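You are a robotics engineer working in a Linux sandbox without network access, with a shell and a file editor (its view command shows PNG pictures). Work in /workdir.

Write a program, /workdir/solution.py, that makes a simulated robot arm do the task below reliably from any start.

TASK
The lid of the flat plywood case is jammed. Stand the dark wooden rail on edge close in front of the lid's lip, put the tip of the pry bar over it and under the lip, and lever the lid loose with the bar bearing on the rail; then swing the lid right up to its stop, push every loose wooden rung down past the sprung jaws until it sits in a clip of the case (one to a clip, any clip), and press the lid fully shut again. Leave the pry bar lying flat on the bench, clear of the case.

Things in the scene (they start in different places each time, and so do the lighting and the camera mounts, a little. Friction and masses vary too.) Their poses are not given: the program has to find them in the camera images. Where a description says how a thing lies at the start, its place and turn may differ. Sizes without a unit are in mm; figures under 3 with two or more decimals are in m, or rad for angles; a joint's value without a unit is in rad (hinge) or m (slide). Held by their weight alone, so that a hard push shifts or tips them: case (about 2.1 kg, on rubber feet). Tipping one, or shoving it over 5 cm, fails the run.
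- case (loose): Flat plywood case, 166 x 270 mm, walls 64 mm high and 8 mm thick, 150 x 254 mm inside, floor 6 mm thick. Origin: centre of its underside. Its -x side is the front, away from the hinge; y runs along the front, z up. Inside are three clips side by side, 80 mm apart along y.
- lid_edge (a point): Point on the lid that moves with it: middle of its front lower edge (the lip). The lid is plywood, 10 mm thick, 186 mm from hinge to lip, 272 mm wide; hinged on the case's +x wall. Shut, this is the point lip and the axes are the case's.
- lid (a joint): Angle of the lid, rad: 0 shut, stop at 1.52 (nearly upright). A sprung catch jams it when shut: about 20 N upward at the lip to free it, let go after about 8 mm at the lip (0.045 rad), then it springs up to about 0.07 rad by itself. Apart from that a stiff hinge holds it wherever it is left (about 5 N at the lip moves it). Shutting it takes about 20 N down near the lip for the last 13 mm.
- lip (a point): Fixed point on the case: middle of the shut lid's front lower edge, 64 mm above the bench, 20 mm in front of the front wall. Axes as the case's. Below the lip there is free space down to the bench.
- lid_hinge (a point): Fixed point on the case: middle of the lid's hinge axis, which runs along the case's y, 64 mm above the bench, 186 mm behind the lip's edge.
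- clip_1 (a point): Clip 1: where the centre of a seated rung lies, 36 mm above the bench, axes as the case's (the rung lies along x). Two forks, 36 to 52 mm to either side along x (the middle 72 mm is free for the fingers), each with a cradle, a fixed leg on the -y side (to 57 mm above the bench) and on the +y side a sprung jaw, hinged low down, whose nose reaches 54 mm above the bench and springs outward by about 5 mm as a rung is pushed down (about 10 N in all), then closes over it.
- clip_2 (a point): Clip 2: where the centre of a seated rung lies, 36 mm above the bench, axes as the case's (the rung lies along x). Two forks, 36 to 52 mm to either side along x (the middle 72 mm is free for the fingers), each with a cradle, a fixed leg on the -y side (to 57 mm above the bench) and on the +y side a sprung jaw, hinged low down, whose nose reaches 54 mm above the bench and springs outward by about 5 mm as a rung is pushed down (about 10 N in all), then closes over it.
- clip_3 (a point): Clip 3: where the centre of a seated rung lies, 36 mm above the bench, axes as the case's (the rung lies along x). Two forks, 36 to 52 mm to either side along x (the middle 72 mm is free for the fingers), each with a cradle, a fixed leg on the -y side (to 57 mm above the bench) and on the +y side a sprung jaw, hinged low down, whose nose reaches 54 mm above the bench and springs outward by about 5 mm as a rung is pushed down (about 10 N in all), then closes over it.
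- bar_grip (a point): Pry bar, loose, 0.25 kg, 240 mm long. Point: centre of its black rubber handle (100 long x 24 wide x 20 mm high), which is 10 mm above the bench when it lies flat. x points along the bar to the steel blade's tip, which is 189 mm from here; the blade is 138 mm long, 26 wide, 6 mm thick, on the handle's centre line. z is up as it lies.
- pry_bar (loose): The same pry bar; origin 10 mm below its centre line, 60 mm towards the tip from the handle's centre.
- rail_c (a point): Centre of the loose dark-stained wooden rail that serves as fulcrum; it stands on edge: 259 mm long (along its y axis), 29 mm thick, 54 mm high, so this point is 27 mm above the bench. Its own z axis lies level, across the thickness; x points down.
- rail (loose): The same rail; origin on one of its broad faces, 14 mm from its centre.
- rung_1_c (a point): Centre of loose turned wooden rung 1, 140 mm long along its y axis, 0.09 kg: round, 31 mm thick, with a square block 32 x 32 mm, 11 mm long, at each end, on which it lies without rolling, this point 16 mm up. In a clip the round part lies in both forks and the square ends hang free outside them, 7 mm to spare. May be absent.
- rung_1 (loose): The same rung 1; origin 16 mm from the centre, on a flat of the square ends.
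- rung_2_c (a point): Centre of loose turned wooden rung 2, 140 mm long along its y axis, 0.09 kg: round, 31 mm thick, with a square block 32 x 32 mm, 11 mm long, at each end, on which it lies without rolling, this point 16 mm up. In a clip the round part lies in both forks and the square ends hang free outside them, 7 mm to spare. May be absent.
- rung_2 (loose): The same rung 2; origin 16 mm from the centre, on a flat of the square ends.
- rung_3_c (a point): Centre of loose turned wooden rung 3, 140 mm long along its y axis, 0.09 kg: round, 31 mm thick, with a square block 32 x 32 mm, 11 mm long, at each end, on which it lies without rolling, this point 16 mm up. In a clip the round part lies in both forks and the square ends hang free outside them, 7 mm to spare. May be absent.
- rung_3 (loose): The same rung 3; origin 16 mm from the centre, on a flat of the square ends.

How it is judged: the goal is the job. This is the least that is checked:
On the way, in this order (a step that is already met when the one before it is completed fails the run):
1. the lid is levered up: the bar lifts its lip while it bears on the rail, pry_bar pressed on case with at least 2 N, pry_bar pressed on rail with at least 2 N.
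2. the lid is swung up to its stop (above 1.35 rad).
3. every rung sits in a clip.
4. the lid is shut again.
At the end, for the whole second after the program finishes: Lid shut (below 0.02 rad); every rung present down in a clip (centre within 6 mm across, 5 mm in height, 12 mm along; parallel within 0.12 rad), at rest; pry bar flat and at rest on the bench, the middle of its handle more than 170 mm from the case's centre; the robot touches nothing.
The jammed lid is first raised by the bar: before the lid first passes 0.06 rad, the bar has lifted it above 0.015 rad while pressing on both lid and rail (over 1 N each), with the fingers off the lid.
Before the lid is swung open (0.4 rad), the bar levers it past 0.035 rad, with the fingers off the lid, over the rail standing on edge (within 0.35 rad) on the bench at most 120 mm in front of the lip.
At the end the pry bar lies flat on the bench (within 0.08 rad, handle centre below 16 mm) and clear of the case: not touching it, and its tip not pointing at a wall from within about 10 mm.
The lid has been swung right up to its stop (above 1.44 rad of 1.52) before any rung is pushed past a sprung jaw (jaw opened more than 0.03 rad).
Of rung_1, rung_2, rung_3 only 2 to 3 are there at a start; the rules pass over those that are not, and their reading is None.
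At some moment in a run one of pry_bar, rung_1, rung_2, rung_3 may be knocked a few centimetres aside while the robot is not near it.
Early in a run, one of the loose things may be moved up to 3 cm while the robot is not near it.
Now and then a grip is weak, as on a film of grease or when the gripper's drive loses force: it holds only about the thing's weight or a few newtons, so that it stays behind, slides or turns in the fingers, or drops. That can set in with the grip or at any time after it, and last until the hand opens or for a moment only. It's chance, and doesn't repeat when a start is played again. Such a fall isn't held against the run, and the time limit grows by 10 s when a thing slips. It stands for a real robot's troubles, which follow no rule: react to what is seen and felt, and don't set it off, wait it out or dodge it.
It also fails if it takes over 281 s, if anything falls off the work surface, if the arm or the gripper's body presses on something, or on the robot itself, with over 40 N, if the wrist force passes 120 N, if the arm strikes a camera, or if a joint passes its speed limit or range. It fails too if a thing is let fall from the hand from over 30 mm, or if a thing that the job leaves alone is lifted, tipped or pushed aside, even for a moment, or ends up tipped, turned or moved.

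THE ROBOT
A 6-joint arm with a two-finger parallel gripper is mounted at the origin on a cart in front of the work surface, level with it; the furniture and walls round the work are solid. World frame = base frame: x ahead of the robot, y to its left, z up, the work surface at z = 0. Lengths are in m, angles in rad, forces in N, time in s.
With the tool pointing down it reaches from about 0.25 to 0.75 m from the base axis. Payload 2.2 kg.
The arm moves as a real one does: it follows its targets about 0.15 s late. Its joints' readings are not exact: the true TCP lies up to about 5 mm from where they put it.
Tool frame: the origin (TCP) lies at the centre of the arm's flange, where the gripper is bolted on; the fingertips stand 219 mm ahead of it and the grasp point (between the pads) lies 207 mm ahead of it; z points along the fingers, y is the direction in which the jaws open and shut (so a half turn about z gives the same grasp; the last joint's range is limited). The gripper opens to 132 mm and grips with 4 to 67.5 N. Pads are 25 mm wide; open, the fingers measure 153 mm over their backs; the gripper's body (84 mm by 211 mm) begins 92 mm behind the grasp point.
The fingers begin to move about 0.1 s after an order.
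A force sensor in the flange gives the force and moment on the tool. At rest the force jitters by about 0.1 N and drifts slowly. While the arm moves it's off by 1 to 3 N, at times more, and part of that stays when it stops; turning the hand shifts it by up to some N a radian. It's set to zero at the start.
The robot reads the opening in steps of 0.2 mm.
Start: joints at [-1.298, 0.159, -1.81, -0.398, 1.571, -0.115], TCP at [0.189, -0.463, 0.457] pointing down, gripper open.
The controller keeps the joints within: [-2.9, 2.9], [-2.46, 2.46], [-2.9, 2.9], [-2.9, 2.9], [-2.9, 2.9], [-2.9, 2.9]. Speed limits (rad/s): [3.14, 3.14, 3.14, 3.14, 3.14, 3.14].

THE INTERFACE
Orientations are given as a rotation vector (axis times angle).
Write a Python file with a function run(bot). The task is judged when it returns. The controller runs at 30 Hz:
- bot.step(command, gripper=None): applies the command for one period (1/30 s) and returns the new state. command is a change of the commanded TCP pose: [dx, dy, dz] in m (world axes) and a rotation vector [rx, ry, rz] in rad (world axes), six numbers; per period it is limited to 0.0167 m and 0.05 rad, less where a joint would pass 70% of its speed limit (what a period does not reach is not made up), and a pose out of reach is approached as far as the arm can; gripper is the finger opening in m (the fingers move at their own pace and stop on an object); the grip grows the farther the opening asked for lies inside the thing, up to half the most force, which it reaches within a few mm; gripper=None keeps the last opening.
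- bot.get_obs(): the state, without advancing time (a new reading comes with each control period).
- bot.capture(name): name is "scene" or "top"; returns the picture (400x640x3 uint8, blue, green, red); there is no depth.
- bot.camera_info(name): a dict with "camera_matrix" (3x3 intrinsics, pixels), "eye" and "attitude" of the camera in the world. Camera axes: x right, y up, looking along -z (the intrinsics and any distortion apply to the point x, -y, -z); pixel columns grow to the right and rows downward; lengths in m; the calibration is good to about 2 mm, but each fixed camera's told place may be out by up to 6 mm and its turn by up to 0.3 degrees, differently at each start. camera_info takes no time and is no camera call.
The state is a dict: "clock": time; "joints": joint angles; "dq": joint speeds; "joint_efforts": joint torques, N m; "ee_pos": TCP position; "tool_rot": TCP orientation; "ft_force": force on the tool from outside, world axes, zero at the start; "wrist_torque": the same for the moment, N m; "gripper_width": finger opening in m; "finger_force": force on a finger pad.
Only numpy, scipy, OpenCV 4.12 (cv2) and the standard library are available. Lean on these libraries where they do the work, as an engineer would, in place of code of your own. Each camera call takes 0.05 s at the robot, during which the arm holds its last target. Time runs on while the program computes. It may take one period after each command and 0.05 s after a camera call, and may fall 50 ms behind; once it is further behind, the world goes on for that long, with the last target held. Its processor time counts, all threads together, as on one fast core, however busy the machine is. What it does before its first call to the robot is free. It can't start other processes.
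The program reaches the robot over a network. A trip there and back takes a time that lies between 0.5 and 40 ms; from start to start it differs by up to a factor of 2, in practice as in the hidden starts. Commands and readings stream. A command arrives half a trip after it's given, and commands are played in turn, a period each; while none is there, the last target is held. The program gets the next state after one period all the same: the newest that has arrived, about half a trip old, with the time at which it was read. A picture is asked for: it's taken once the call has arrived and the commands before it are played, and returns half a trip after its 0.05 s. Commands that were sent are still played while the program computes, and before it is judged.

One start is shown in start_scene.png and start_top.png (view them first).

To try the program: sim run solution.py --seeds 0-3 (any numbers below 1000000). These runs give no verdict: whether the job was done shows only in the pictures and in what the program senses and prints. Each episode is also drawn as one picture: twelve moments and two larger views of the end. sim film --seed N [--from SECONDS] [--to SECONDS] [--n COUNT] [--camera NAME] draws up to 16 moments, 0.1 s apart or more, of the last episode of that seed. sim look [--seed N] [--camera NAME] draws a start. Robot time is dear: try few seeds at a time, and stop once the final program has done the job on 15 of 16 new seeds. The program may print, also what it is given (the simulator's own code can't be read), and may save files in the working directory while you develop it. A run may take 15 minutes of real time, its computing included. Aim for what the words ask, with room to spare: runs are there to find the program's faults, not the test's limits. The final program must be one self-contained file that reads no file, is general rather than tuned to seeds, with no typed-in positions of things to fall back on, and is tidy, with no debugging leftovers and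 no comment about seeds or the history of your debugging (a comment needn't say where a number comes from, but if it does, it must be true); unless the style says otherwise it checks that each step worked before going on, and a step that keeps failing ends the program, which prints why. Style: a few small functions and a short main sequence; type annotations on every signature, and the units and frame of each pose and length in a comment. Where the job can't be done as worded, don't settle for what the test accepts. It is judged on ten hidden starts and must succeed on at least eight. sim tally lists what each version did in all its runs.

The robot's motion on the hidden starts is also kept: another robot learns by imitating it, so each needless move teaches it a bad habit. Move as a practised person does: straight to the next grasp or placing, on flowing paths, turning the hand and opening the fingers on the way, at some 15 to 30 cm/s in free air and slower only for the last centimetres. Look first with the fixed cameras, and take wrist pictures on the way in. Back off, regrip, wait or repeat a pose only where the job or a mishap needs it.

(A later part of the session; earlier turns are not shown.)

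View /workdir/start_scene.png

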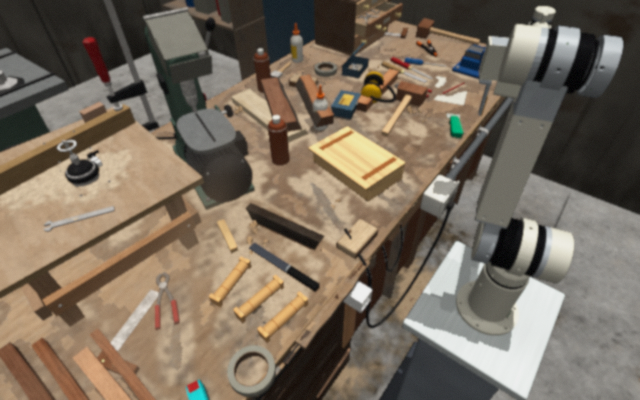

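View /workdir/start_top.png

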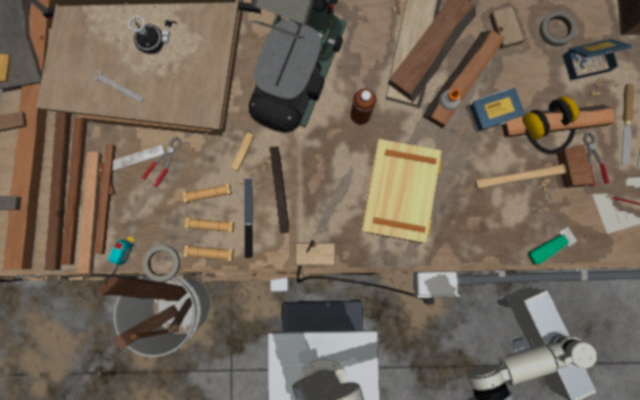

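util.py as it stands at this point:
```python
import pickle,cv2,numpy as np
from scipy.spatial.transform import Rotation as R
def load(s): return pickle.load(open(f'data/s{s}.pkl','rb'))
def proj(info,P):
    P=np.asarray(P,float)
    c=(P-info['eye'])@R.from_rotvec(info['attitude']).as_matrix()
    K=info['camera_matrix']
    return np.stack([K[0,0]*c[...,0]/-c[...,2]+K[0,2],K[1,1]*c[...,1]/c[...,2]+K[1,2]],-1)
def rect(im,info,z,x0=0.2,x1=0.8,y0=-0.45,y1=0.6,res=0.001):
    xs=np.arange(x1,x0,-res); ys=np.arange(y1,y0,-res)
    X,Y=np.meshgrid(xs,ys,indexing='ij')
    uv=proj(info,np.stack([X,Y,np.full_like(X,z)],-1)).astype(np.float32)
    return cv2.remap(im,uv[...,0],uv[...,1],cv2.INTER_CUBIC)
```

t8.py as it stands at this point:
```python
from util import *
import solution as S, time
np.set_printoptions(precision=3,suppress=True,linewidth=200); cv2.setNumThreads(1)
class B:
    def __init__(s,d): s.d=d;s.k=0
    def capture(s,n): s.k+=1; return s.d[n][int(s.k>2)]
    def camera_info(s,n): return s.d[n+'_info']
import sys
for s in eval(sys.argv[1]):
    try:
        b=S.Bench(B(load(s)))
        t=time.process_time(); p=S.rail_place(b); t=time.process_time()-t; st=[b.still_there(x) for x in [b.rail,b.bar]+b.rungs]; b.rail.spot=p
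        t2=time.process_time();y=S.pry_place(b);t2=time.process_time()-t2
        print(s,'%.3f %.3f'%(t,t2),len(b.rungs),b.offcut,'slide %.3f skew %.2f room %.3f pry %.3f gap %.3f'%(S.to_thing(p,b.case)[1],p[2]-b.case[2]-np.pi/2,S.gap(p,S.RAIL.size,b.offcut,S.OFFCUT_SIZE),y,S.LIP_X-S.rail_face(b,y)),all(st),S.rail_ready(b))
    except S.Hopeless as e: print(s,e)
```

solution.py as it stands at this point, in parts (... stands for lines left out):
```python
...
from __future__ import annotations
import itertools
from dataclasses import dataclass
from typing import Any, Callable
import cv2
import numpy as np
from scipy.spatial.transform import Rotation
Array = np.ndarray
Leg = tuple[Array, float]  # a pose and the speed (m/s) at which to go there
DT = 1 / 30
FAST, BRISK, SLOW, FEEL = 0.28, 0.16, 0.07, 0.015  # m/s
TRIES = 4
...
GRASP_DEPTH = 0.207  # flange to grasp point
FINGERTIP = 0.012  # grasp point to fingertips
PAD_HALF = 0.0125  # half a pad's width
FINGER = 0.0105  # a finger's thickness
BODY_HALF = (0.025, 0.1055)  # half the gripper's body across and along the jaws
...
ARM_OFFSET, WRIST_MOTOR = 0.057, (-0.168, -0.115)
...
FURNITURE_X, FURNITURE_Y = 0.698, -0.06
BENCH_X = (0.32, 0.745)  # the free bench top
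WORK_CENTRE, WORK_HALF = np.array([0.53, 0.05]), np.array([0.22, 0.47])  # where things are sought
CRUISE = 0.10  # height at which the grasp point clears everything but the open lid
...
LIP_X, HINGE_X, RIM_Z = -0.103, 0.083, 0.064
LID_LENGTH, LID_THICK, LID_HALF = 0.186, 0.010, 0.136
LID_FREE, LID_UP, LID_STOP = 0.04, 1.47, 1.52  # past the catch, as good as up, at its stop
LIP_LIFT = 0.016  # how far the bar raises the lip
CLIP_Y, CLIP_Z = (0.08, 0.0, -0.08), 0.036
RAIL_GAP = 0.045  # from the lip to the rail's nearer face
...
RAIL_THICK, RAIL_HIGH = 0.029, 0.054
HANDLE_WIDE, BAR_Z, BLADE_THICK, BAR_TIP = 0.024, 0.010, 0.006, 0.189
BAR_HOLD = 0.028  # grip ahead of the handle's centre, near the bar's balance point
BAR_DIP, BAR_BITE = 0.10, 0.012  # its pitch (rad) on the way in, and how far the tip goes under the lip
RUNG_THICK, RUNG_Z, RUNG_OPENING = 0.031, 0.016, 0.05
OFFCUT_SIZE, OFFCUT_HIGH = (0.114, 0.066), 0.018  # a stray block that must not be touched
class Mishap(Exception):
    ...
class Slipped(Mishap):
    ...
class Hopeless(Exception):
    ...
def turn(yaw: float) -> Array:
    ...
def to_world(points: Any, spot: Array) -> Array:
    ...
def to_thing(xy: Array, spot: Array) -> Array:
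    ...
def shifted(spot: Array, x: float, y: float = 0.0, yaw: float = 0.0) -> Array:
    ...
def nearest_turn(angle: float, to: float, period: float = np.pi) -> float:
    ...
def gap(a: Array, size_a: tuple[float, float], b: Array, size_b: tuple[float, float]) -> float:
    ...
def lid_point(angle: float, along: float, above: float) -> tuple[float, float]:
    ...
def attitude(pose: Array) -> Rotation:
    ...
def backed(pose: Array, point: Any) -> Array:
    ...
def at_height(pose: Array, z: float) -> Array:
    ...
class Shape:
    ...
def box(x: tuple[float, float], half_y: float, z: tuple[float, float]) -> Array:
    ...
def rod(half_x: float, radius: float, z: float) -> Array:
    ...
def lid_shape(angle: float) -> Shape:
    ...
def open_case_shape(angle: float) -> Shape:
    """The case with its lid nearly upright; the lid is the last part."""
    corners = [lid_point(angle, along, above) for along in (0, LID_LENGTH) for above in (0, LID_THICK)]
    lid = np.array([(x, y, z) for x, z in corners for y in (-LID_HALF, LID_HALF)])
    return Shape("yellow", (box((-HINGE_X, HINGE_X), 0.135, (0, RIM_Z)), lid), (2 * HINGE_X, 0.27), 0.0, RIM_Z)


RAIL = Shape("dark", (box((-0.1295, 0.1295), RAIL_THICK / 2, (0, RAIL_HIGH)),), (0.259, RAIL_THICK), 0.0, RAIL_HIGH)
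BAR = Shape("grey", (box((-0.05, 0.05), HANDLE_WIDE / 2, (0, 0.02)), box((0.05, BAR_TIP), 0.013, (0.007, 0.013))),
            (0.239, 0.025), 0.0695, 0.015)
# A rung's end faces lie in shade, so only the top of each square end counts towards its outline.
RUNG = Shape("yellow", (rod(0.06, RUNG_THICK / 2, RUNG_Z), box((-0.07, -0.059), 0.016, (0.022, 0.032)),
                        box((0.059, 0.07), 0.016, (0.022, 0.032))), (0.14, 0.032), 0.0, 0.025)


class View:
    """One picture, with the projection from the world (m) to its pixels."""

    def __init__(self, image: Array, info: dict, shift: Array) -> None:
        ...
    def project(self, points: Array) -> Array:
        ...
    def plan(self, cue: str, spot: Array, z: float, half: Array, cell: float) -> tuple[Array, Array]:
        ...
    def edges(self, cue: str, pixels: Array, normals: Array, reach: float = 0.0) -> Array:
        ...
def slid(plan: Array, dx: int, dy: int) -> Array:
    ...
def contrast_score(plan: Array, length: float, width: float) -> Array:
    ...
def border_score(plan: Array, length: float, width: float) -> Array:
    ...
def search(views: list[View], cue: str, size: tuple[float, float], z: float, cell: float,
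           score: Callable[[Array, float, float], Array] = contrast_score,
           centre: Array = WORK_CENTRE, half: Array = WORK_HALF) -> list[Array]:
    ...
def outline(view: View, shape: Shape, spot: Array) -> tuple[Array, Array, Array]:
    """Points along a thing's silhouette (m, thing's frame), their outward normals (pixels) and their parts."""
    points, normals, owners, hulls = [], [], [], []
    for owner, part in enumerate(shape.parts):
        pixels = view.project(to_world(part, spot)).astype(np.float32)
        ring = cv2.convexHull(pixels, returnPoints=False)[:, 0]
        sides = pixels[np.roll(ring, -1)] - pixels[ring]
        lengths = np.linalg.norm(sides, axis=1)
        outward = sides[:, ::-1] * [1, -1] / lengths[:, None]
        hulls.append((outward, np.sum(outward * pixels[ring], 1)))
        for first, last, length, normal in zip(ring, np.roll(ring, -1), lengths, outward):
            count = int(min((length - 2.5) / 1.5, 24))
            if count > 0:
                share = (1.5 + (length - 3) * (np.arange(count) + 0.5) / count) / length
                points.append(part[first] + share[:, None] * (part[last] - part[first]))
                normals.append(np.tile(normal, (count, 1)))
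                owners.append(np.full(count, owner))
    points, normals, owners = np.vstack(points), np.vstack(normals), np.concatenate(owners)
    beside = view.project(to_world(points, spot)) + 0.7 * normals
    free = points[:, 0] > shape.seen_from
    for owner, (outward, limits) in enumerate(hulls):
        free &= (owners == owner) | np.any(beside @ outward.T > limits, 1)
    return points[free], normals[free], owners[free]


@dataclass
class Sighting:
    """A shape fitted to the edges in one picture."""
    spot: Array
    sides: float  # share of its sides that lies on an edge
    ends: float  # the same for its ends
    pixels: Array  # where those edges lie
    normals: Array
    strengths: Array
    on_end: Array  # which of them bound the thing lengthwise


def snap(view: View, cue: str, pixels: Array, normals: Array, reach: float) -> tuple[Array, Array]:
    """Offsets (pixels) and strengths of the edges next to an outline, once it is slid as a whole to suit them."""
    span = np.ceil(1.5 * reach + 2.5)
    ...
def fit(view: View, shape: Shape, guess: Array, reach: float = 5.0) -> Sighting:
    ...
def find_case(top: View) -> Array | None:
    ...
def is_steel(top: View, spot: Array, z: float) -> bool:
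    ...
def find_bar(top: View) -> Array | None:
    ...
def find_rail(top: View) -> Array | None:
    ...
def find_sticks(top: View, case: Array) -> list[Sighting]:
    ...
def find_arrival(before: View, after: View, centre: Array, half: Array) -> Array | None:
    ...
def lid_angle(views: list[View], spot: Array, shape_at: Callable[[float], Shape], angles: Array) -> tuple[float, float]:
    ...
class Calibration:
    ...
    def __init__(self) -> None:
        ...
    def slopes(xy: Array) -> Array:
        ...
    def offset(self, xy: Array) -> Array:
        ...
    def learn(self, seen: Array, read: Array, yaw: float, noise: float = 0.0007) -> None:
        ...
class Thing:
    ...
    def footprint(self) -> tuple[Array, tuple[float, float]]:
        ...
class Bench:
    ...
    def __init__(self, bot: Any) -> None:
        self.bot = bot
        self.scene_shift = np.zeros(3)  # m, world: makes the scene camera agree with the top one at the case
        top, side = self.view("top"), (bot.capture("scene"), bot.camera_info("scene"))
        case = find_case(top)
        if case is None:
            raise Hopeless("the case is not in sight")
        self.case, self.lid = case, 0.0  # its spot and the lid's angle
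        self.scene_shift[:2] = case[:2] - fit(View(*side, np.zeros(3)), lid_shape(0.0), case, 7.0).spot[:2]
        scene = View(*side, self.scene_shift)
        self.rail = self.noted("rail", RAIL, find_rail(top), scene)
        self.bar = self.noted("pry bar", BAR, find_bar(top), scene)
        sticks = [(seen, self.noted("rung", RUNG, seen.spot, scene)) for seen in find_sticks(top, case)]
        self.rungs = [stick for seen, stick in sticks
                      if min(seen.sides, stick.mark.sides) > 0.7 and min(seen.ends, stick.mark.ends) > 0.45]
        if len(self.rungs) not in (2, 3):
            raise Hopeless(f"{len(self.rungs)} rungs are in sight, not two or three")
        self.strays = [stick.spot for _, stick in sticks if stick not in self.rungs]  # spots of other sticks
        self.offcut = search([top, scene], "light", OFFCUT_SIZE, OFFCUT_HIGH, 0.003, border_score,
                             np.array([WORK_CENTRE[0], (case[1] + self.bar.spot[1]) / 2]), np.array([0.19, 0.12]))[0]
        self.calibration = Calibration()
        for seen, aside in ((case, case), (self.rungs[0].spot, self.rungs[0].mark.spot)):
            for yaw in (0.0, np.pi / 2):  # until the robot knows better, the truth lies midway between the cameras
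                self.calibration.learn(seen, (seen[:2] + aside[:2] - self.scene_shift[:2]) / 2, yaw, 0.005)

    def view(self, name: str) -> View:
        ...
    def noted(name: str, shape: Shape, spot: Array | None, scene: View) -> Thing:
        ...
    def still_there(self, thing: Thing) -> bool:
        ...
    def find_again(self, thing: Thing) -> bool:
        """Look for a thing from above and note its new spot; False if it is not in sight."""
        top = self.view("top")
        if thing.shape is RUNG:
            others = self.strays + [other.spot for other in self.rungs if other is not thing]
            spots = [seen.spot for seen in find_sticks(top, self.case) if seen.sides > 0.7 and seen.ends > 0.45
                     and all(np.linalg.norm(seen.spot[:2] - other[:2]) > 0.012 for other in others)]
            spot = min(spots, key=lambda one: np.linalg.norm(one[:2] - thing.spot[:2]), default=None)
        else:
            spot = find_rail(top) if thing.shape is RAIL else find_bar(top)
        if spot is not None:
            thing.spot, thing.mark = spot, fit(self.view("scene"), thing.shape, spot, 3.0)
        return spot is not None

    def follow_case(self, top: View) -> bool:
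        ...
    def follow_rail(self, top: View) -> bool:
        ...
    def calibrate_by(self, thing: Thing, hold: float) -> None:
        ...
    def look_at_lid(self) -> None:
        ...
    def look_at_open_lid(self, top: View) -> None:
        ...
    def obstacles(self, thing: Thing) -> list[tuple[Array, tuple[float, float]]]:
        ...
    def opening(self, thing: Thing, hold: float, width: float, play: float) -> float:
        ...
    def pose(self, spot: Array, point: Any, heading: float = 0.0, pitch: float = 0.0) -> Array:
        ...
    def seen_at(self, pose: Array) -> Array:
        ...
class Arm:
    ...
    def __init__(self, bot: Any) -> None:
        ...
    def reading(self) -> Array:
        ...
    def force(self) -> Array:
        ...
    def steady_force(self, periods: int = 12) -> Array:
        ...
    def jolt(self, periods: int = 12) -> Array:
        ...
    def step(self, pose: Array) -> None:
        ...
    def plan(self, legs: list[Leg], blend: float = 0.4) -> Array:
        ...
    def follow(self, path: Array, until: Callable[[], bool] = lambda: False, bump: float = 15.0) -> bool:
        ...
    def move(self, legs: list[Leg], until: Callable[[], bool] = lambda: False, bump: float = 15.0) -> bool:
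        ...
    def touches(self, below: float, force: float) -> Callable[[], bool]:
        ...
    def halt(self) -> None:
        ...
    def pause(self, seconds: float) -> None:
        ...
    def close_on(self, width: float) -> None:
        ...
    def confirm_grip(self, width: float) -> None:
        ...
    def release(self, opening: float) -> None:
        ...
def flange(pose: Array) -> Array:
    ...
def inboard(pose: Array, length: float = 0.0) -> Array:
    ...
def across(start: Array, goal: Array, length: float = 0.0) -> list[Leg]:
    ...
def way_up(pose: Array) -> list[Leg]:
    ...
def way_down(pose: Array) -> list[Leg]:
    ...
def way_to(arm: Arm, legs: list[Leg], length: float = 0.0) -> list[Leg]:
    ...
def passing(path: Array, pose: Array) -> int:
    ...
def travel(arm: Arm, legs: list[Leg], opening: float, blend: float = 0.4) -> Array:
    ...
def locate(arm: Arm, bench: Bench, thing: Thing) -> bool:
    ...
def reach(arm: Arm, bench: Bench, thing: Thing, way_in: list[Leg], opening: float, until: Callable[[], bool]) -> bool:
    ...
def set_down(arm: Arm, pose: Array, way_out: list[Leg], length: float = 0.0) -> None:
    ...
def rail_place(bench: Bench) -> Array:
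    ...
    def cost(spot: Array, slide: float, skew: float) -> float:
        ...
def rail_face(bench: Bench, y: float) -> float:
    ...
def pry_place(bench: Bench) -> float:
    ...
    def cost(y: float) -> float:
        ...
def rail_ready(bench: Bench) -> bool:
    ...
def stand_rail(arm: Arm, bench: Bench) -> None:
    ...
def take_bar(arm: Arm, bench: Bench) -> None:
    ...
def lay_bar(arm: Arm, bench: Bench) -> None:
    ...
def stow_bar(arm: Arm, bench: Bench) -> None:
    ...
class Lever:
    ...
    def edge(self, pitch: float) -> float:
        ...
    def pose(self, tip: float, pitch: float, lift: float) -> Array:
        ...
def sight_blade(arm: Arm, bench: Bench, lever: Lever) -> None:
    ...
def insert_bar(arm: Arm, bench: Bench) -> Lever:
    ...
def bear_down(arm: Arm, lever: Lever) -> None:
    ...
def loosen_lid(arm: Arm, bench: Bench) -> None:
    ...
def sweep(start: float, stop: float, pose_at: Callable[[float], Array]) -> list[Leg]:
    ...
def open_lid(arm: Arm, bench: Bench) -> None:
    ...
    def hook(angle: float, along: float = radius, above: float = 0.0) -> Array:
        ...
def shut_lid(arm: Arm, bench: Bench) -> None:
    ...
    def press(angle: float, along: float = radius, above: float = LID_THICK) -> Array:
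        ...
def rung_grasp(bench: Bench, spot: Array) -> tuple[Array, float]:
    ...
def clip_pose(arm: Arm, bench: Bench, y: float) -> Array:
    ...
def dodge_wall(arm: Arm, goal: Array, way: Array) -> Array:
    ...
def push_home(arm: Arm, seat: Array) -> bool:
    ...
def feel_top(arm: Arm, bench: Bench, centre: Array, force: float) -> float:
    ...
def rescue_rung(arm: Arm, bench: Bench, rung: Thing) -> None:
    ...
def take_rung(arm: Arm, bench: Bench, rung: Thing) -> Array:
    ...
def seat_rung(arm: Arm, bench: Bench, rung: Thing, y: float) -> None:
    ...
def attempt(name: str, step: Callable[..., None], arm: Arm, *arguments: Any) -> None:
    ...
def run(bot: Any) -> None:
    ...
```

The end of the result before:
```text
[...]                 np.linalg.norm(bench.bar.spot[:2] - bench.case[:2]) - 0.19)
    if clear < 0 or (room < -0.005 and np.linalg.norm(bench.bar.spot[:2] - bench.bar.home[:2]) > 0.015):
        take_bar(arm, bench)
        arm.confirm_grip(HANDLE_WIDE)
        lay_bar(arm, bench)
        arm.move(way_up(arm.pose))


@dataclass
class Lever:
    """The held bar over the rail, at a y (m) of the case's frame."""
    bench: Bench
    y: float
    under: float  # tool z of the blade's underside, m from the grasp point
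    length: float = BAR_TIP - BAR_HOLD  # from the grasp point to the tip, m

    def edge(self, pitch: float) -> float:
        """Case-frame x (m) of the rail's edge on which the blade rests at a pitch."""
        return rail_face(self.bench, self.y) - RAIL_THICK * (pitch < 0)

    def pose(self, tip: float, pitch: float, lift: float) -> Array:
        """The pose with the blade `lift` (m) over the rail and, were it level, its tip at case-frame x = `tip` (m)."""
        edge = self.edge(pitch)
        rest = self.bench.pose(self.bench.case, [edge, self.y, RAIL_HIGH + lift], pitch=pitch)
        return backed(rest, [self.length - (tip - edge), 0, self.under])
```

```bash
cd /workdir && cat > t11.py <<'E'
from util import *
import solution as S, sys
np.set_printoptions(precision=2,suppress=True,linewidth=200); cv2.setNumThreads(1)
def shape(z0): return S.Shape("yellow", (S.rod(0.06, S.RUNG_THICK / 2, S.RUNG_Z), S.box((-0.07, -0.059), 0.016, (z0, 0.032)), S.box((0.059, 0.07), 0.016, (z0, 0.032))), (0.14, 0.032), 0.0, 0.025)
Z=(0,0.008,0.016,0.022)
rows=[]
for s in range(48):
    d=load(s); top=S.View(d['top'][0],d['top_info'],np.zeros(3)); case=S.find_case(top)
    sh=np.zeros(3); sh[:2]=case[:2]-S.fit(S.View(d['scene'][0],d['scene_info'],np.zeros(3)),S.lid_shape(0.),case,7.).spot[:2]
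    sc=S.View(d['scene'][0],d['scene_info'],sh)
    S.RUNG=shape(0)
    for seen in S.find_sticks(top,case):
        r=[s]
        for z in Z:
            a=S.fit(top,shape(z),seen.spot,3.); b=S.fit(sc,shape(z),a.spot,3.)
            r+=[a.sides,a.ends,b.sides,b.ends,(a.spot[1]-seen.spot[1])*1e3]
        rows.append(r)
rows=np.array(rows); ok=(np.minimum(rows[:,1],rows[:,3])>.7)&(np.minimum(rows[:,2],rows[:,4])>.45)
print(ok.sum())
for i,z in enumerate(Z):
    q=rows[:,1+5*i:6+5*i]
    print(z,'rung min',q[ok].min(0),'p5',np.percentile(q[ok],5,axis=0),'mean',q[ok].mean(0),'sd',q[ok].std(0))
    print(np.c_[rows[~ok,0],q[~ok]])
E
python3 t11.py
```

```text
117
0 rung min [ 0.98  0.8   0.94  0.58 -0.03] p5 [ 1.    1.    0.96  0.68 -0.01] mean [ 1.    1.    0.99  0.92 -0.  ] sd [0.   0.02 0.01 0.1  0.  ]
[[ 0.    0.27  0.    0.38  0.27 -0.  ]
 [ 1.    0.23  0.1   0.02  0.   -0.  ]
 [ 2.    0.44  0.3   0.69  0.5   0.  ]
 [ 3.    0.31  0.2   0.11  0.09 -0.  ]
 [ 4.    0.54  0.4   0.17  0.    0.  ]
 [ 5.    0.67  0.4   0.56  0.3  -0.  ]
 [ 6.    0.46  0.3   0.27  0.1   0.  ]
 [ 7.    0.56  0.3   0.08  0.   -0.  ]
 [ 8.    0.38  0.3   0.28  0.2  -0.01]
 [ 8.    0.65  0.3   0.43  0.12 -0.26]
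 [ 8.    0.4   0.    0.12  0.    0.32]
 [ 9.    0.6   0.5   0.24  0.73 -0.12]
 [10.    0.27  0.2   0.18  0.09 -0.  ]
 [11.    0.33  0.3   0.69  0.4  -0.  ]
 [12.    0.31  0.2   0.27  0.   -0.  ]
 [13.    0.65  0.2   0.36  0.82  0.  ]
 [14.    0.33  0.1   0.21  0.   -0.  ]
 [15.    0.52  0.4   0.17  0.   -0.01]
 [16.    0.81  0.4   0.65  0.5   0.  ]
 [17.    0.31  0.1   0.08  0.   -0.16]
 [18.    0.42  0.2   0.15  0.18  5.18]
 [19.    0.27  0.2   0.56  0.3   0.  ]
 [20.    0.88  1.    0.02  0.2   0.01]
 [21.    0.31  0.    0.73  0.44  0.  ]
 [22.    0.35  0.2   0.22  0.1  -0.  ]
 [22.    0.65  0.3   0.58  0.    0.13]
 [23.    0.15  0.    0.    0.1   0.  ]
 [24.    0.88  0.4   0.76  0.55  0.  ]
 [25.    0.31  0.1   0.61  0.3   0.  ]
 [26.    0.23  0.2   0.21  0.3  -0.  ]
 [27.    0.42  0.2   0.35  0.18  0.  ]
 [28.    0.4   0.3   0.17  0.    0.  ]
 [29.    0.1   0.2   0.34  0.3  -0.01]
 [30.    0.25  0.2   0.09  0.   -0.  ]
 [31.    0.19  0.    0.1   0.09  0.  ]
 [32.    0.79  0.3   0.25  0.08 -0.  ]
 [33.    0.81  0.2   0.31  0.3   0.  ]
 [34.    0.31  0.2   0.12  0.   -0.01]
 [35.    0.31  0.1   0.38  0.18 -0.  ]
 [36.    0.65  0.4   0.45  0.09  0.  ]
 [37.    0.75  0.4   0.54  0.3  -0.  ]
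 [38.    0.52  0.3   0.16  0.2  -0.  ]
 [39.    0.73  0.6   0.52  0.4   0.  ]
 [40.    0.02  0.    0.    0.   -0.  ]
 [41.    0.15  0.    0.17  0.2   0.  ]
 [41.    0.22  0.5   0.09  0.22  0.1 ]
 [42.    0.48  0.2   0.1   0.36 -0.  ]
 [43.    0.21  0.1   0.24  0.5   0.  ]
 [43.    0.35  0.2   0.53  0.   -0.11]
 [44.    0.1   0.2   0.04  0.   -0.01]
 [45.    0.23  0.    0.    0.    0.  ]
 [46.    0.56  0.3   0.24  0.1  -0.  ]
 [47.    0.29  0.4   0.27  0.2  -0.  ]]
0.008 rung min [ 0.98  0.5   0.94  0.64 -1.53] p5 [ 1.    1.    0.96  0.8  -1.19] mean [ 1.    0.99  0.98  0.95 -0.86] sd [0.   0.05 0.01 0.07 0.23]
[[ 0.    0.27  0.    0.4   0.18 -0.  ]
 [ 1.    0.25  0.1   0.02  0.    0.25]
 [ 2.    0.5   0.4   0.8   0.4   0.19]
 [ 3.    0.31  0.1   0.12  0.    0.29]
 [ 4.    0.54  0.4   0.22  0.    0.02]
 [ 5.    0.67  0.4   0.62  0.3  -0.  ]
 [ 6.    0.46  0.3   0.41  0.2   0.  ]
 [ 7.    0.56  0.3   0.09  0.   -0.  ]
 [ 8.    0.38  0.3   0.36  0.18 -0.01]
 [ 8.    0.58  0.3   0.39  0.22  0.31]
 [ 8.    0.4   0.    0.13  0.   -0.42]
 [ 9.    0.62  0.6   0.21  0.18  0.37]
 [10.    0.27  0.2   0.35  0.27 -0.  ]
 [11.    0.33  0.3   0.77  0.4  -0.  ]
 [12.    0.31  0.2   0.28  0.   -0.  ]
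 [13.    0.65  0.3   0.58  0.36  0.41]
 [14.    0.33  0.1   0.18  0.    0.  ]
 [15.    0.52  0.4   0.19  0.   -0.01]
 [16.    0.83  0.4   0.75  0.4   0.31]
 [17.    0.31  0.1   0.11  0.   -0.11]
 [18.    0.46  0.3   0.17  0.09  5.58]
 [19.    0.27  0.2   0.64  0.3   0.  ]
 [20.    0.92  1.    0.02  0.    0.15]
 [21.    0.33  0.    0.85  0.44  0.24]
 [22.    0.33  0.2   0.17  0.   -0.  ]
 [22.    0.65  0.4   0.63  0.08 -0.31]
 [23.    0.12  0.    0.07  0.18  0.23]
 [24.    0.85  0.4   0.84  0.45  0.35]
 [25.    0.29  0.    0.64  0.3   0.18]
 [26.    0.23  0.2   0.18  0.2  -0.  ]
 [27.    0.42  0.2   0.37  0.18  0.  ]
 [28.    0.4   0.3   0.19  0.    0.  ]
 [29.    0.1   0.2   0.23  0.2  -0.01]
 [30.    0.25  0.2   0.12  0.   -0.  ]
 [31.    0.19  0.    0.09  0.18  0.  ]
 [32.    0.79  0.3   0.3   0.08 -0.  ]
 [33.    0.81  0.2   0.35  0.3   0.01]
 [34.    0.31  0.2   0.11  0.   -0.01]
 [35.    0.31  0.1   0.42  0.27 -0.  ]
 [36.    0.65  0.4   0.5   0.09  0.01]
 [37.    0.75  0.4   0.61  0.3  -0.  ]
 [38.    0.56  0.2   0.24  0.2   0.38]
 [39.    0.73  0.6   0.63  0.4   0.24]
 [40.    0.02  0.    0.    0.    0.37]
 [41.    0.15  0.    0.19  0.18  0.  ]
 [41.    0.12  0.    0.12  0.14 -0.26]
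 [42.    0.44  0.2   0.16  0.09  0.36]
 [43.    0.19  0.1   0.26  0.3  -0.01]
 [43.    0.35  0.2   0.47  0.22  1.93]
 [44.    0.12  0.2   0.    0.   -0.  ]
 [45.    0.23  0.    0.02  0.    0.01]
 [46.    0.56  0.3   0.29  0.09 -0.  ]
 [47.    0.29  0.4   0.29  0.2   0.05]]
0.016 rung min [ 0.96  0.5   0.92  0.38 -3.12] p5 [ 1.    0.5   0.94  0.46 -2.9 ] mean [ 1.    0.93  0.97  0.8  -1.85] sd [0.   0.16 0.02 0.2  0.61]
[[ 0.    0.27  0.1   0.54  0.36 -0.  ]
 [ 1.    0.29  0.2   0.    0.    0.49]
 [ 2.    0.54  0.3   0.88  0.3   0.36]
 [ 3.    0.31  0.2   0.08  0.    0.59]
 [ 4.    0.52  0.4   0.12  0.11  0.04]
 [ 5.    0.67  0.4   0.7   0.27 -0.  ]
 [ 6.    0.46  0.3   0.46  0.2   0.  ]
 [ 7.    0.56  0.3   0.14  0.   -0.  ]
 [ 8.    0.38  0.4   0.43  0.18 -0.01]
 [ 8.    0.62  0.3   0.38  0.38 -0.  ]
 [ 8.    0.4   0.    0.12  0.08 -0.94]
 [ 9.    0.6   0.7   0.21  0.12  0.75]
 [10.    0.27  0.2   0.34  0.1   0.  ]
 [11.    0.33  0.3   0.8   0.4  -0.  ]
 [12.    0.31  0.2   0.32  0.1  -0.  ]
 [13.    0.6   0.4   0.44  0.25  0.7 ]
 [14.    0.33  0.1   0.19  0.   -0.  ]
 [15.    0.52  0.4   0.23  0.   -0.01]
 [16.    0.85  0.4   0.89  0.4   0.58]
 [17.    0.31  0.1   0.19  0.09 -0.35]
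 [18.    0.46  0.2   0.17  0.18  6.03]
 [19.    0.27  0.2   0.68  0.3  -0.  ]
 [20.    0.88  1.    0.    0.11  0.18]
 [21.    0.27  0.    0.97  0.33  0.5 ]
 [22.    0.33  0.2   0.15  0.12 -0.  ]
 [22.    0.65  0.4   0.62  0.09 -0.66]
 [23.    0.15  0.1   0.06  0.    0.47]
 [24.    0.88  0.4   1.    0.4   0.66]
 [25.    0.29  0.1   0.86  0.2   0.36]
 [26.    0.23  0.2   0.16  0.2  -0.01]
 [27.    0.42  0.2   0.43  0.18 -0.  ]
 [28.    0.4   0.3   0.19  0.    0.  ]
 [29.    0.1   0.2   0.22  0.2  -0.02]
 [30.    0.25  0.2   0.16  0.   -0.  ]
 [31.    0.19  0.    0.13  0.18  0.  ]
 [32.    0.79  0.3   0.42  0.09 -0.  ]
 [33.    0.81  0.2   0.42  0.25 -0.  ]
 [34.    0.31  0.2   0.11  0.   -0.01]
 [35.    0.31  0.1   0.51  0.18 -0.  ]
 [36.    0.65  0.4   0.62  0.36  0.  ]
 [37.    0.75  0.4   0.7   0.4  -0.  ]
 [38.    0.56  0.2   0.21  0.11  0.76]
 [39.    0.75  0.5   0.72  0.3   0.53]
 [40.    0.02  0.    0.    0.    0.71]
 [41.    0.15  0.    0.29  0.2  -0.  ]
 [41.    0.19  0.2   0.27  0.46 -0.08]
 [42.    0.46  0.3   0.14  0.1   0.69]
 [43.    0.19  0.1   0.28  0.3  -0.01]
 [43.    0.35  0.2   0.58  0.2   3.86]
 [44.    0.1   0.2   0.    0.   -0.01]
 [45.    0.23  0.    0.    0.    0.  ]
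 [46.    0.56  0.3   0.33  0.09 -0.  ]
 [47.    0.31  0.4   0.21  0.6   0.04]]
0.022 rung min [ 0.96  0.5   0.92  0.14 -4.59] p5 [ 1.    0.5   0.94  0.38 -4.24] mean [ 1.    0.75  0.97  0.71 -2.75] sd [0.   0.21 0.02 0.21 0.97]
[[ 0.    0.27  0.1   0.49  0.33  0.  ]
 [ 1.    0.25  0.1   0.    0.    0.7 ]
 [ 2.    0.54  0.2   0.9   0.57  0.48]
 [ 3.    0.27  0.1   0.05  0.    0.81]
 [ 4.    0.54  0.4   0.12  0.2   0.01]
 [ 5.    0.67  0.4   0.7   0.5  -0.  ]
 [ 6.    0.46  0.3   0.46  0.4   0.  ]
 [ 7.    0.56  0.3   0.14  0.   -0.  ]
 [ 8.    0.38  0.4   0.43  0.33 -0.01]
 [ 8.    0.56  0.2   0.34  0.2  -4.61]
 [ 8.    0.4   0.    0.1   0.   -2.  ]
 [ 9.    0.65  0.7   0.21  0.    1.07]
 [10.    0.27  0.2   0.2   0.2   0.  ]
 [11.    0.33  0.3   0.8   0.57 -0.  ]
 [12.    0.31  0.2   0.32  0.17 -0.  ]
 [13.    0.65  0.5   0.44  0.4   1.02]
 [14.    0.33  0.1   0.19  0.17 -0.  ]
 [15.    0.52  0.4   0.23  0.   -0.01]
 [16.    0.88  0.5   0.78  0.67  0.78]
 [17.    0.31  0.1   0.11  0.   -0.35]
 [18.    0.4   0.2   0.03  0.2  -1.44]
 [19.    0.27  0.2   0.74  0.5  -0.  ]
 [20.    0.9   0.9   0.    0.    0.01]
 [21.    0.25  0.    0.83  0.4   0.69]
 [22.    0.33  0.2   0.15  0.    0.  ]
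 [22.    0.62  0.4   0.69  0.09 -0.88]
 [23.    0.15  0.1   0.    0.    0.67]
 [24.    0.9   0.4   0.95  0.67  0.91]
 [25.    0.29  0.1   0.65  0.5   0.49]
 [26.    0.23  0.2   0.28  0.33 -0.01]
 [27.    0.42  0.2   0.43  0.33  0.  ]
 [28.    0.4   0.3   0.16  0.    0.  ]
 [29.    0.1   0.2   0.22  0.33 -0.03]
 [30.    0.25  0.2   0.14  0.   -0.  ]
 [31.    0.19  0.    0.13  0.33  0.  ]
 [32.    0.79  0.3   0.33  0.33 -0.  ]
 [33.    0.81  0.2   0.42  0.4  -0.04]
 [34.    0.31  0.2   0.13  0.   -0.01]
 [35.    0.31  0.1   0.49  0.33  0.  ]
 [36.    0.65  0.4   0.57  0.5   0.  ]
 [37.    0.75  0.4   0.7   0.67 -0.  ]
 [38.    0.56  0.3   0.18  0.2   1.06]
 [39.    0.71  0.5   0.57  0.67  0.79]
 [40.    0.    0.    0.    0.    0.99]
 [41.    0.15  0.    0.19  0.33 -0.  ]
 [41.    0.21  0.5   0.35  0.46  0.1 ]
 [42.    0.5   0.2   0.14  0.    0.96]
 [43.    0.19  0.1   0.28  0.17 -0.01]
 [43.    0.33  0.2   0.58  0.5   5.39]
 [44.    0.1   0.2   0.    0.   -0.02]
 [45.    0.23  0.    0.    0.    0.  ]
 [46.    0.56  0.3   0.33  0.17 -0.  ]
 [47.    0.31  0.4   0.29  0.33  0.02]]
```

```bash
cd /workdir && cat > t12.py <<'E'
from util import *
import solution as S, sys
np.set_printoptions(precision=2,suppress=True,linewidth=200); cv2.setNumThreads(1)
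def shape(z0): return S.Shape("yellow", (S.rod(0.06, S.RUNG_THICK / 2, S.RUNG_Z), S.box((-0.07, -0.059), 0.016, (z0, 0.032)), S.box((0.059, 0.07), 0.016, (z0, 0.032))), (0.14, 0.032), 0.0, 0.025)
Z=(0,0.008,0.012,0.016)
rows=[]
for s in range(48):
    d=load(s); top=S.View(d['top'][0],d['top_info'],np.zeros(3)); case=S.find_case(top)
    S.RUNG=shape(0)
    im=d['top'][0]; w=top
    lin=((im.astype(np.float32))/128)**2.2; w.cues['b']=lin[...,0].copy(); w.cues['w']=(lin[...,1]+lin[...,2])/2
    for seen in S.find_sticks(top,case):
        if seen.sides<.95: continue
        r=[seen.spot[0],seen.spot[1],S.nearest_turn(seen.spot[2],np.pi/2)]
        for z in Z:
            sp=S.fit(top,shape(z),seen.spot,3.).spot; sp[2]=S.nearest_turn(sp[2],np.pi/2)
            g=lambda c:w.plan(c,sp,.032,np.array([.1,.008]),.0005)[0].mean(0)
            bl,wa=g('b'),g('w'); x=(np.arange(len(bl))-len(bl)//2)*.5; rr=[]
            for sgn in (1,-1):
                o=(sgn*x>84)&(sgn*x<94); k=wa[o].sum()/bl[o].sum(); ff=wa-k*bl
                gr=-(np.roll(ff,-6)-np.roll(ff,6))*sgn; gr=gr*((sgn*x>60)&(sgn*x<82)); wt=np.clip(gr-.6*gr.max(),0,None); rr.append((wt*x).sum()/wt.sum())
            r.append(np.mean(rr))
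        rows.append(r)
rows=np.array(rows); print(len(rows),rows.mean(0),rows.std(0),rows.min(0),rows.max(0),sep='\n'); print(d['top_info'])
print(np.corrcoef(rows.T)[:3])
E
python3 t12.py
```

```text
117
[ 0.5   0.34  1.53 -1.84 -0.97 -0.48  0.05]
[0.09 0.03 0.21 0.45 0.41 0.48 0.63]
[ 0.35  0.24  1.14 -4.1  -3.37 -3.26 -3.44]
[ 0.64  0.41  2.03 -0.58  0.    0.67  1.42]
{'camera_matrix': array([[465.22,   0.  , 318.75],
       [  0.  , 465.22, 202.01],
       [  0.  ,   0.  ,   1.  ]]), 'eye': array([0.36, 0.  , 1.37]), 'attitude': array([ 0.1 , -0.06, -1.6 ])}
[[ 1.    0.28 -0.11 -0.37 -0.15 -0.    0.11]
 [ 0.28  1.    0.15 -0.56 -0.36 -0.22 -0.09]
 [-0.11  0.15  1.    0.14  0.13  0.09  0.07]]
```

```bash
cd /workdir && sed -i 's/^Z=.*/Z=(0,0.010,0.012)/' t11.py && cat >> t11.py <<'E'
print()
for i,z in enumerate(Z):
    q=rows[:,1+5*i:6+5*i]; m=q[:,:4]@[1,.5,1,.5]/3; t=q[:,:2]@[1,.5]/1.5
    print(z,np.sort(m[ok])[:6],np.sort(m[~ok])[-6:],np.sort(t[ok])[:6],np.sort(t[~ok])[-6:])
E
python3 t11.py | tail -3
```

```text
0 [0.91 0.92 0.92 0.93 0.94 0.94] [0.51 0.53 0.55 0.58 0.64 0.7 ] [0.93 0.95 0.97 0.97 0.99 0.99] [0.63 0.63 0.67 0.69 0.72 0.92]
0.01 [0.9  0.9  0.92 0.92 0.92 0.93] [0.54 0.57 0.59 0.66 0.7  0.73] [0.83 0.93 0.93 0.93 0.97 0.97] [0.63 0.63 0.69 0.7  0.73 0.94]
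0.012 [0.86 0.88 0.89 0.89 0.9  0.9 ] [0.54 0.58 0.59 0.65 0.7  0.74] [0.83 0.83 0.87 0.87 0.9  0.9 ] [0.63 0.64 0.69 0.73 0.75 0.94]
```

```bash
cd /workdir && cat ed.py && python3 - <<'E'
from ed import edit
edit([
("# A rung's end faces lie in shade, so only the top of each square end counts towards its outline.\n","# The foot of a rung's square ends lies in shade and does not count towards its outline.\n"),
("box((-0.07, -0.059), 0.016, (0.022, 0.032))","box((-0.07, -0.059), 0.016, (0.010, 0.032))"),
("box((0.059, 0.07), 0.016, (0.022, 0.032))","box((0.059, 0.07), 0.016, (0.010, 0.032))"),
("""    on_end: Array  # which of them bound the thing lengthwise
""","""    on_end: Array  # which of them bound the thing lengthwise

    def likeness(self) -> float:
        \"\"\"How well the whole outline fits, from 0 to 1.\"\"\"
        return (2 * self.sides + self.ends) / 3
"""),
("""        self.rungs = [stick for seen, stick in sticks
                      if min(seen.sides, stick.mark.sides) > 0.7 and min(seen.ends, stick.mark.ends) > 0.45]
""","""        self.rungs = [stick for seen, stick in sticks if (seen.likeness() + stick.mark.likeness()) / 2 > 0.81]
"""),
("if seen.sides > 0.7 and seen.ends > 0.45\n","if seen.likeness() > 0.7\n"),
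])
E
python3 t8.py "range(48)"
```

```text
def edit(pairs,fn='solution.py'):
    t=open(fn).read()
    for a,b in pairs:
        assert t.count(a)==1,(t.count(a),a)
        t=t.replace(a,b)
    open(fn,'w').write(t)
0 0.010 0.005 2 [ 0.381 -0.026 -1.484] slide 0.000 skew 0.00 room 0.049 pry -0.040 gap 0.045 True True
1 0.008 0.004 2 [ 0.404 -0.022 -1.571] slide 0.060 skew 0.00 room 0.021 pry -0.000 gap 0.045 True True
2 0.008 0.004 2 [ 0.395 -0.047 -1.571] slide 0.000 skew 0.00 room 0.027 pry -0.020 gap 0.045 True True
3 0.008 0.004 2 [ 0.385 -0.054  1.396] slide -0.000 skew 0.00 room 0.026 pry -0.000 gap 0.045 True True
4 0.008 0.004 3 [ 0.378 -0.057 -1.396] slide 0.000 skew 0.00 room 0.059 pry -0.040 gap 0.045 True True
5 0.008 0.004 2 [ 0.37  -0.029  1.484] slide -0.000 skew 0.00 room 0.049 pry -0.010 gap 0.045 True True
6 0.008 0.004 2 [ 0.382 -0.063 -1.309] slide 0.010 skew 0.00 room 0.020 pry -0.000 gap 0.045 True True
7 0.008 0.004 2 [0.375 0.    1.484] slide 0.010 skew 0.00 room 0.025 pry -0.000 gap 0.045 True True
8 0.008 0.005 2 [ 0.376 -0.027 -1.484] slide 0.070 skew 0.00 room 0.026 pry -0.000 gap 0.045 True True
9 0.008 0.004 3 [ 0.424 -0.032  1.484] slide 0.000 skew 0.14 room 0.015 pry -0.000 gap 0.045 True True
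10 a stray block lies where the rail would have to stand
11 0.008 0.005 2 [ 0.387 -0.022 -1.222] slide 0.000 skew 0.00 room 0.025 pry -0.030 gap 0.045 True True
12 0.008 0.004 3 [ 0.385 -0.074  1.309] slide -0.000 skew 0.00 room 0.031 pry -0.030 gap 0.045 True True
13 0.008 0.004 3 [ 0.409 -0.003 -1.309] slide 0.040 skew 0.00 room 0.025 pry -0.000 gap 0.045 True True
14 0.008 0.004 2 [ 0.403 -0.047 -1.484] slide 0.070 skew 0.00 room 0.019 pry -0.000 gap 0.045 True True
15 0.007 0.003 2 [ 0.375 -0.022 -1.484] slide 0.000 skew 0.00 room 0.031 pry -0.010 gap 0.045 True True
16 0.008 0.003 2 [ 0.413 -0.077 -1.309] slide 0.060 skew 0.00 room 0.028 pry -0.000 gap 0.045 True True
17 0.007 0.003 2 [ 0.38  -0.05  -1.396] slide 0.000 skew 0.00 room 0.030 pry -0.000 gap 0.045 True True
18 0.007 0.003 2 [ 0.398  0.005 -1.484] slide 0.000 skew 0.00 room 0.023 pry -0.000 gap 0.045 True True
19 0.008 0.004 2 [ 0.405 -0.071  1.309] slide 0.000 skew 0.00 room 0.039 pry -0.060 gap 0.045 True True
20 0.008 0.004 2 [ 0.358 -0.003 -1.484] slide -0.000 skew 0.00 room 0.039 pry -0.000 gap 0.045 True True
21 0.008 0.004 3 [ 0.396 -0.01  -1.222] slide 0.020 skew 0.00 room 0.022 pry -0.000 gap 0.045 True True
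22 0.008 0.005 3 [ 0.392 -0.04  -1.571] slide 0.090 skew 0.00 room 0.022 pry 0.010 gap 0.045 True True
23 0.011 0.005 3 [ 0.391 -0.06  -1.309] slide -0.000 skew 0.00 room 0.039 pry -0.040 gap 0.045 True True
24 0.009 0.005 3 [ 0.388 -0.048  1.396] slide 0.010 skew 0.00 room 0.021 pry -0.000 gap 0.045 True True
25 0.008 0.005 3 [ 0.394  0.018 -1.396] slide 0.040 skew 0.00 room 0.028 pry -0.000 gap 0.045 True True
26 0.008 0.004 3 [ 0.387 -0.031 -1.484] slide -0.000 skew 0.00 room 0.028 pry -0.000 gap 0.045 True True
27 0.008 0.004 2 [ 0.421 -0.086 -1.396] slide 0.050 skew 0.00 room 0.020 pry -0.000 gap 0.045 True True
28 0.008 0.004 2 [ 0.415  0.008 -1.396] slide 0.030 skew 0.00 room 0.027 pry -0.020 gap 0.045 True True
29 0.008 0.004 2 [ 0.398 -0.047  1.396] slide 0.010 skew 0.00 room 0.026 pry -0.000 gap 0.045 True True
30 0.008 0.004 2 [ 0.412 -0.036 -1.309] slide -0.000 skew 0.00 room 0.018 pry -0.000 gap 0.045 True True
31 0.008 0.004 2 [ 0.398 -0.035 -1.571] slide 0.050 skew 0.00 room 0.024 pry -0.000 gap 0.045 True True
32 0.012 0.006 2 [ 0.401 -0.003 -1.134] slide -0.000 skew 0.00 room 0.017 pry -0.000 gap 0.045 True True
33 0.014 0.005 2 [ 0.395 -0.03  -1.571] slide 0.000 skew 0.00 room 0.037 pry -0.020 gap 0.045 True True
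34 0.008 0.004 2 [ 0.373 -0.03  -1.484] slide 0.090 skew 0.00 room 0.013 pry 0.010 gap 0.045 True True
35 0.008 0.004 3 [ 0.417 -0.037  1.484] slide 0.000 skew 0.00 room 0.035 pry -0.000 gap 0.045 True True
36 0.008 0.004 2 [ 0.377 -0.064 -1.571] slide 0.050 skew 0.00 room 0.021 pry -0.000 gap 0.045 True True
37 0.009 0.008 3 [ 0.371 -0.038 -1.571] slide 0.030 skew 0.00 room 0.019 pry -0.000 gap 0.045 True True
38 0.009 0.005 3 [ 0.416 -0.033  1.396] slide -0.000 skew 0.00 room 0.045 pry -0.000 gap 0.045 True True
39 0.008 0.005 3 [ 0.39  -0.05   1.396] slide -0.000 skew 0.00 room 0.039 pry -0.020 gap 0.045 True True
40 0.009 0.005 3 [ 0.356  0.01  -1.484] slide 0.000 skew 0.00 room 0.082 pry -0.040 gap 0.045 True True
41 0.009 0.005 2 [ 0.403 -0.058 -1.484] slide 0.070 skew 0.00 room 0.026 pry -0.000 gap 0.045 True True
42 0.009 0.004 2 [ 0.375 -0.046  1.484] slide 0.000 skew 0.00 room 0.041 pry -0.000 gap 0.045 True True
43 0.008 0.005 3 [ 0.374 -0.025 -1.484] slide -0.000 skew 0.00 room 0.039 pry -0.000 gap 0.045 True True
44 0.008 0.005 3 [ 0.407 -0.029  1.484] slide 0.120 skew 0.00 room 0.021 pry 0.040 gap 0.045 True True
45 0.008 0.004 3 [ 0.413 -0.018 -1.222] slide 0.050 skew 0.00 room 0.022 pry -0.000 gap 0.045 True True
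46 0.008 0.004 3 [ 0.377 -0.025 -1.571] slide 0.000 skew 0.00 room 0.067 pry -0.000 gap 0.045 True True
47 0.008 0.004 3 [ 0.38  -0.021 -1.484] slide 0.000 skew 0.00 room 0.055 pry -0.040 gap 0.045 True True
```

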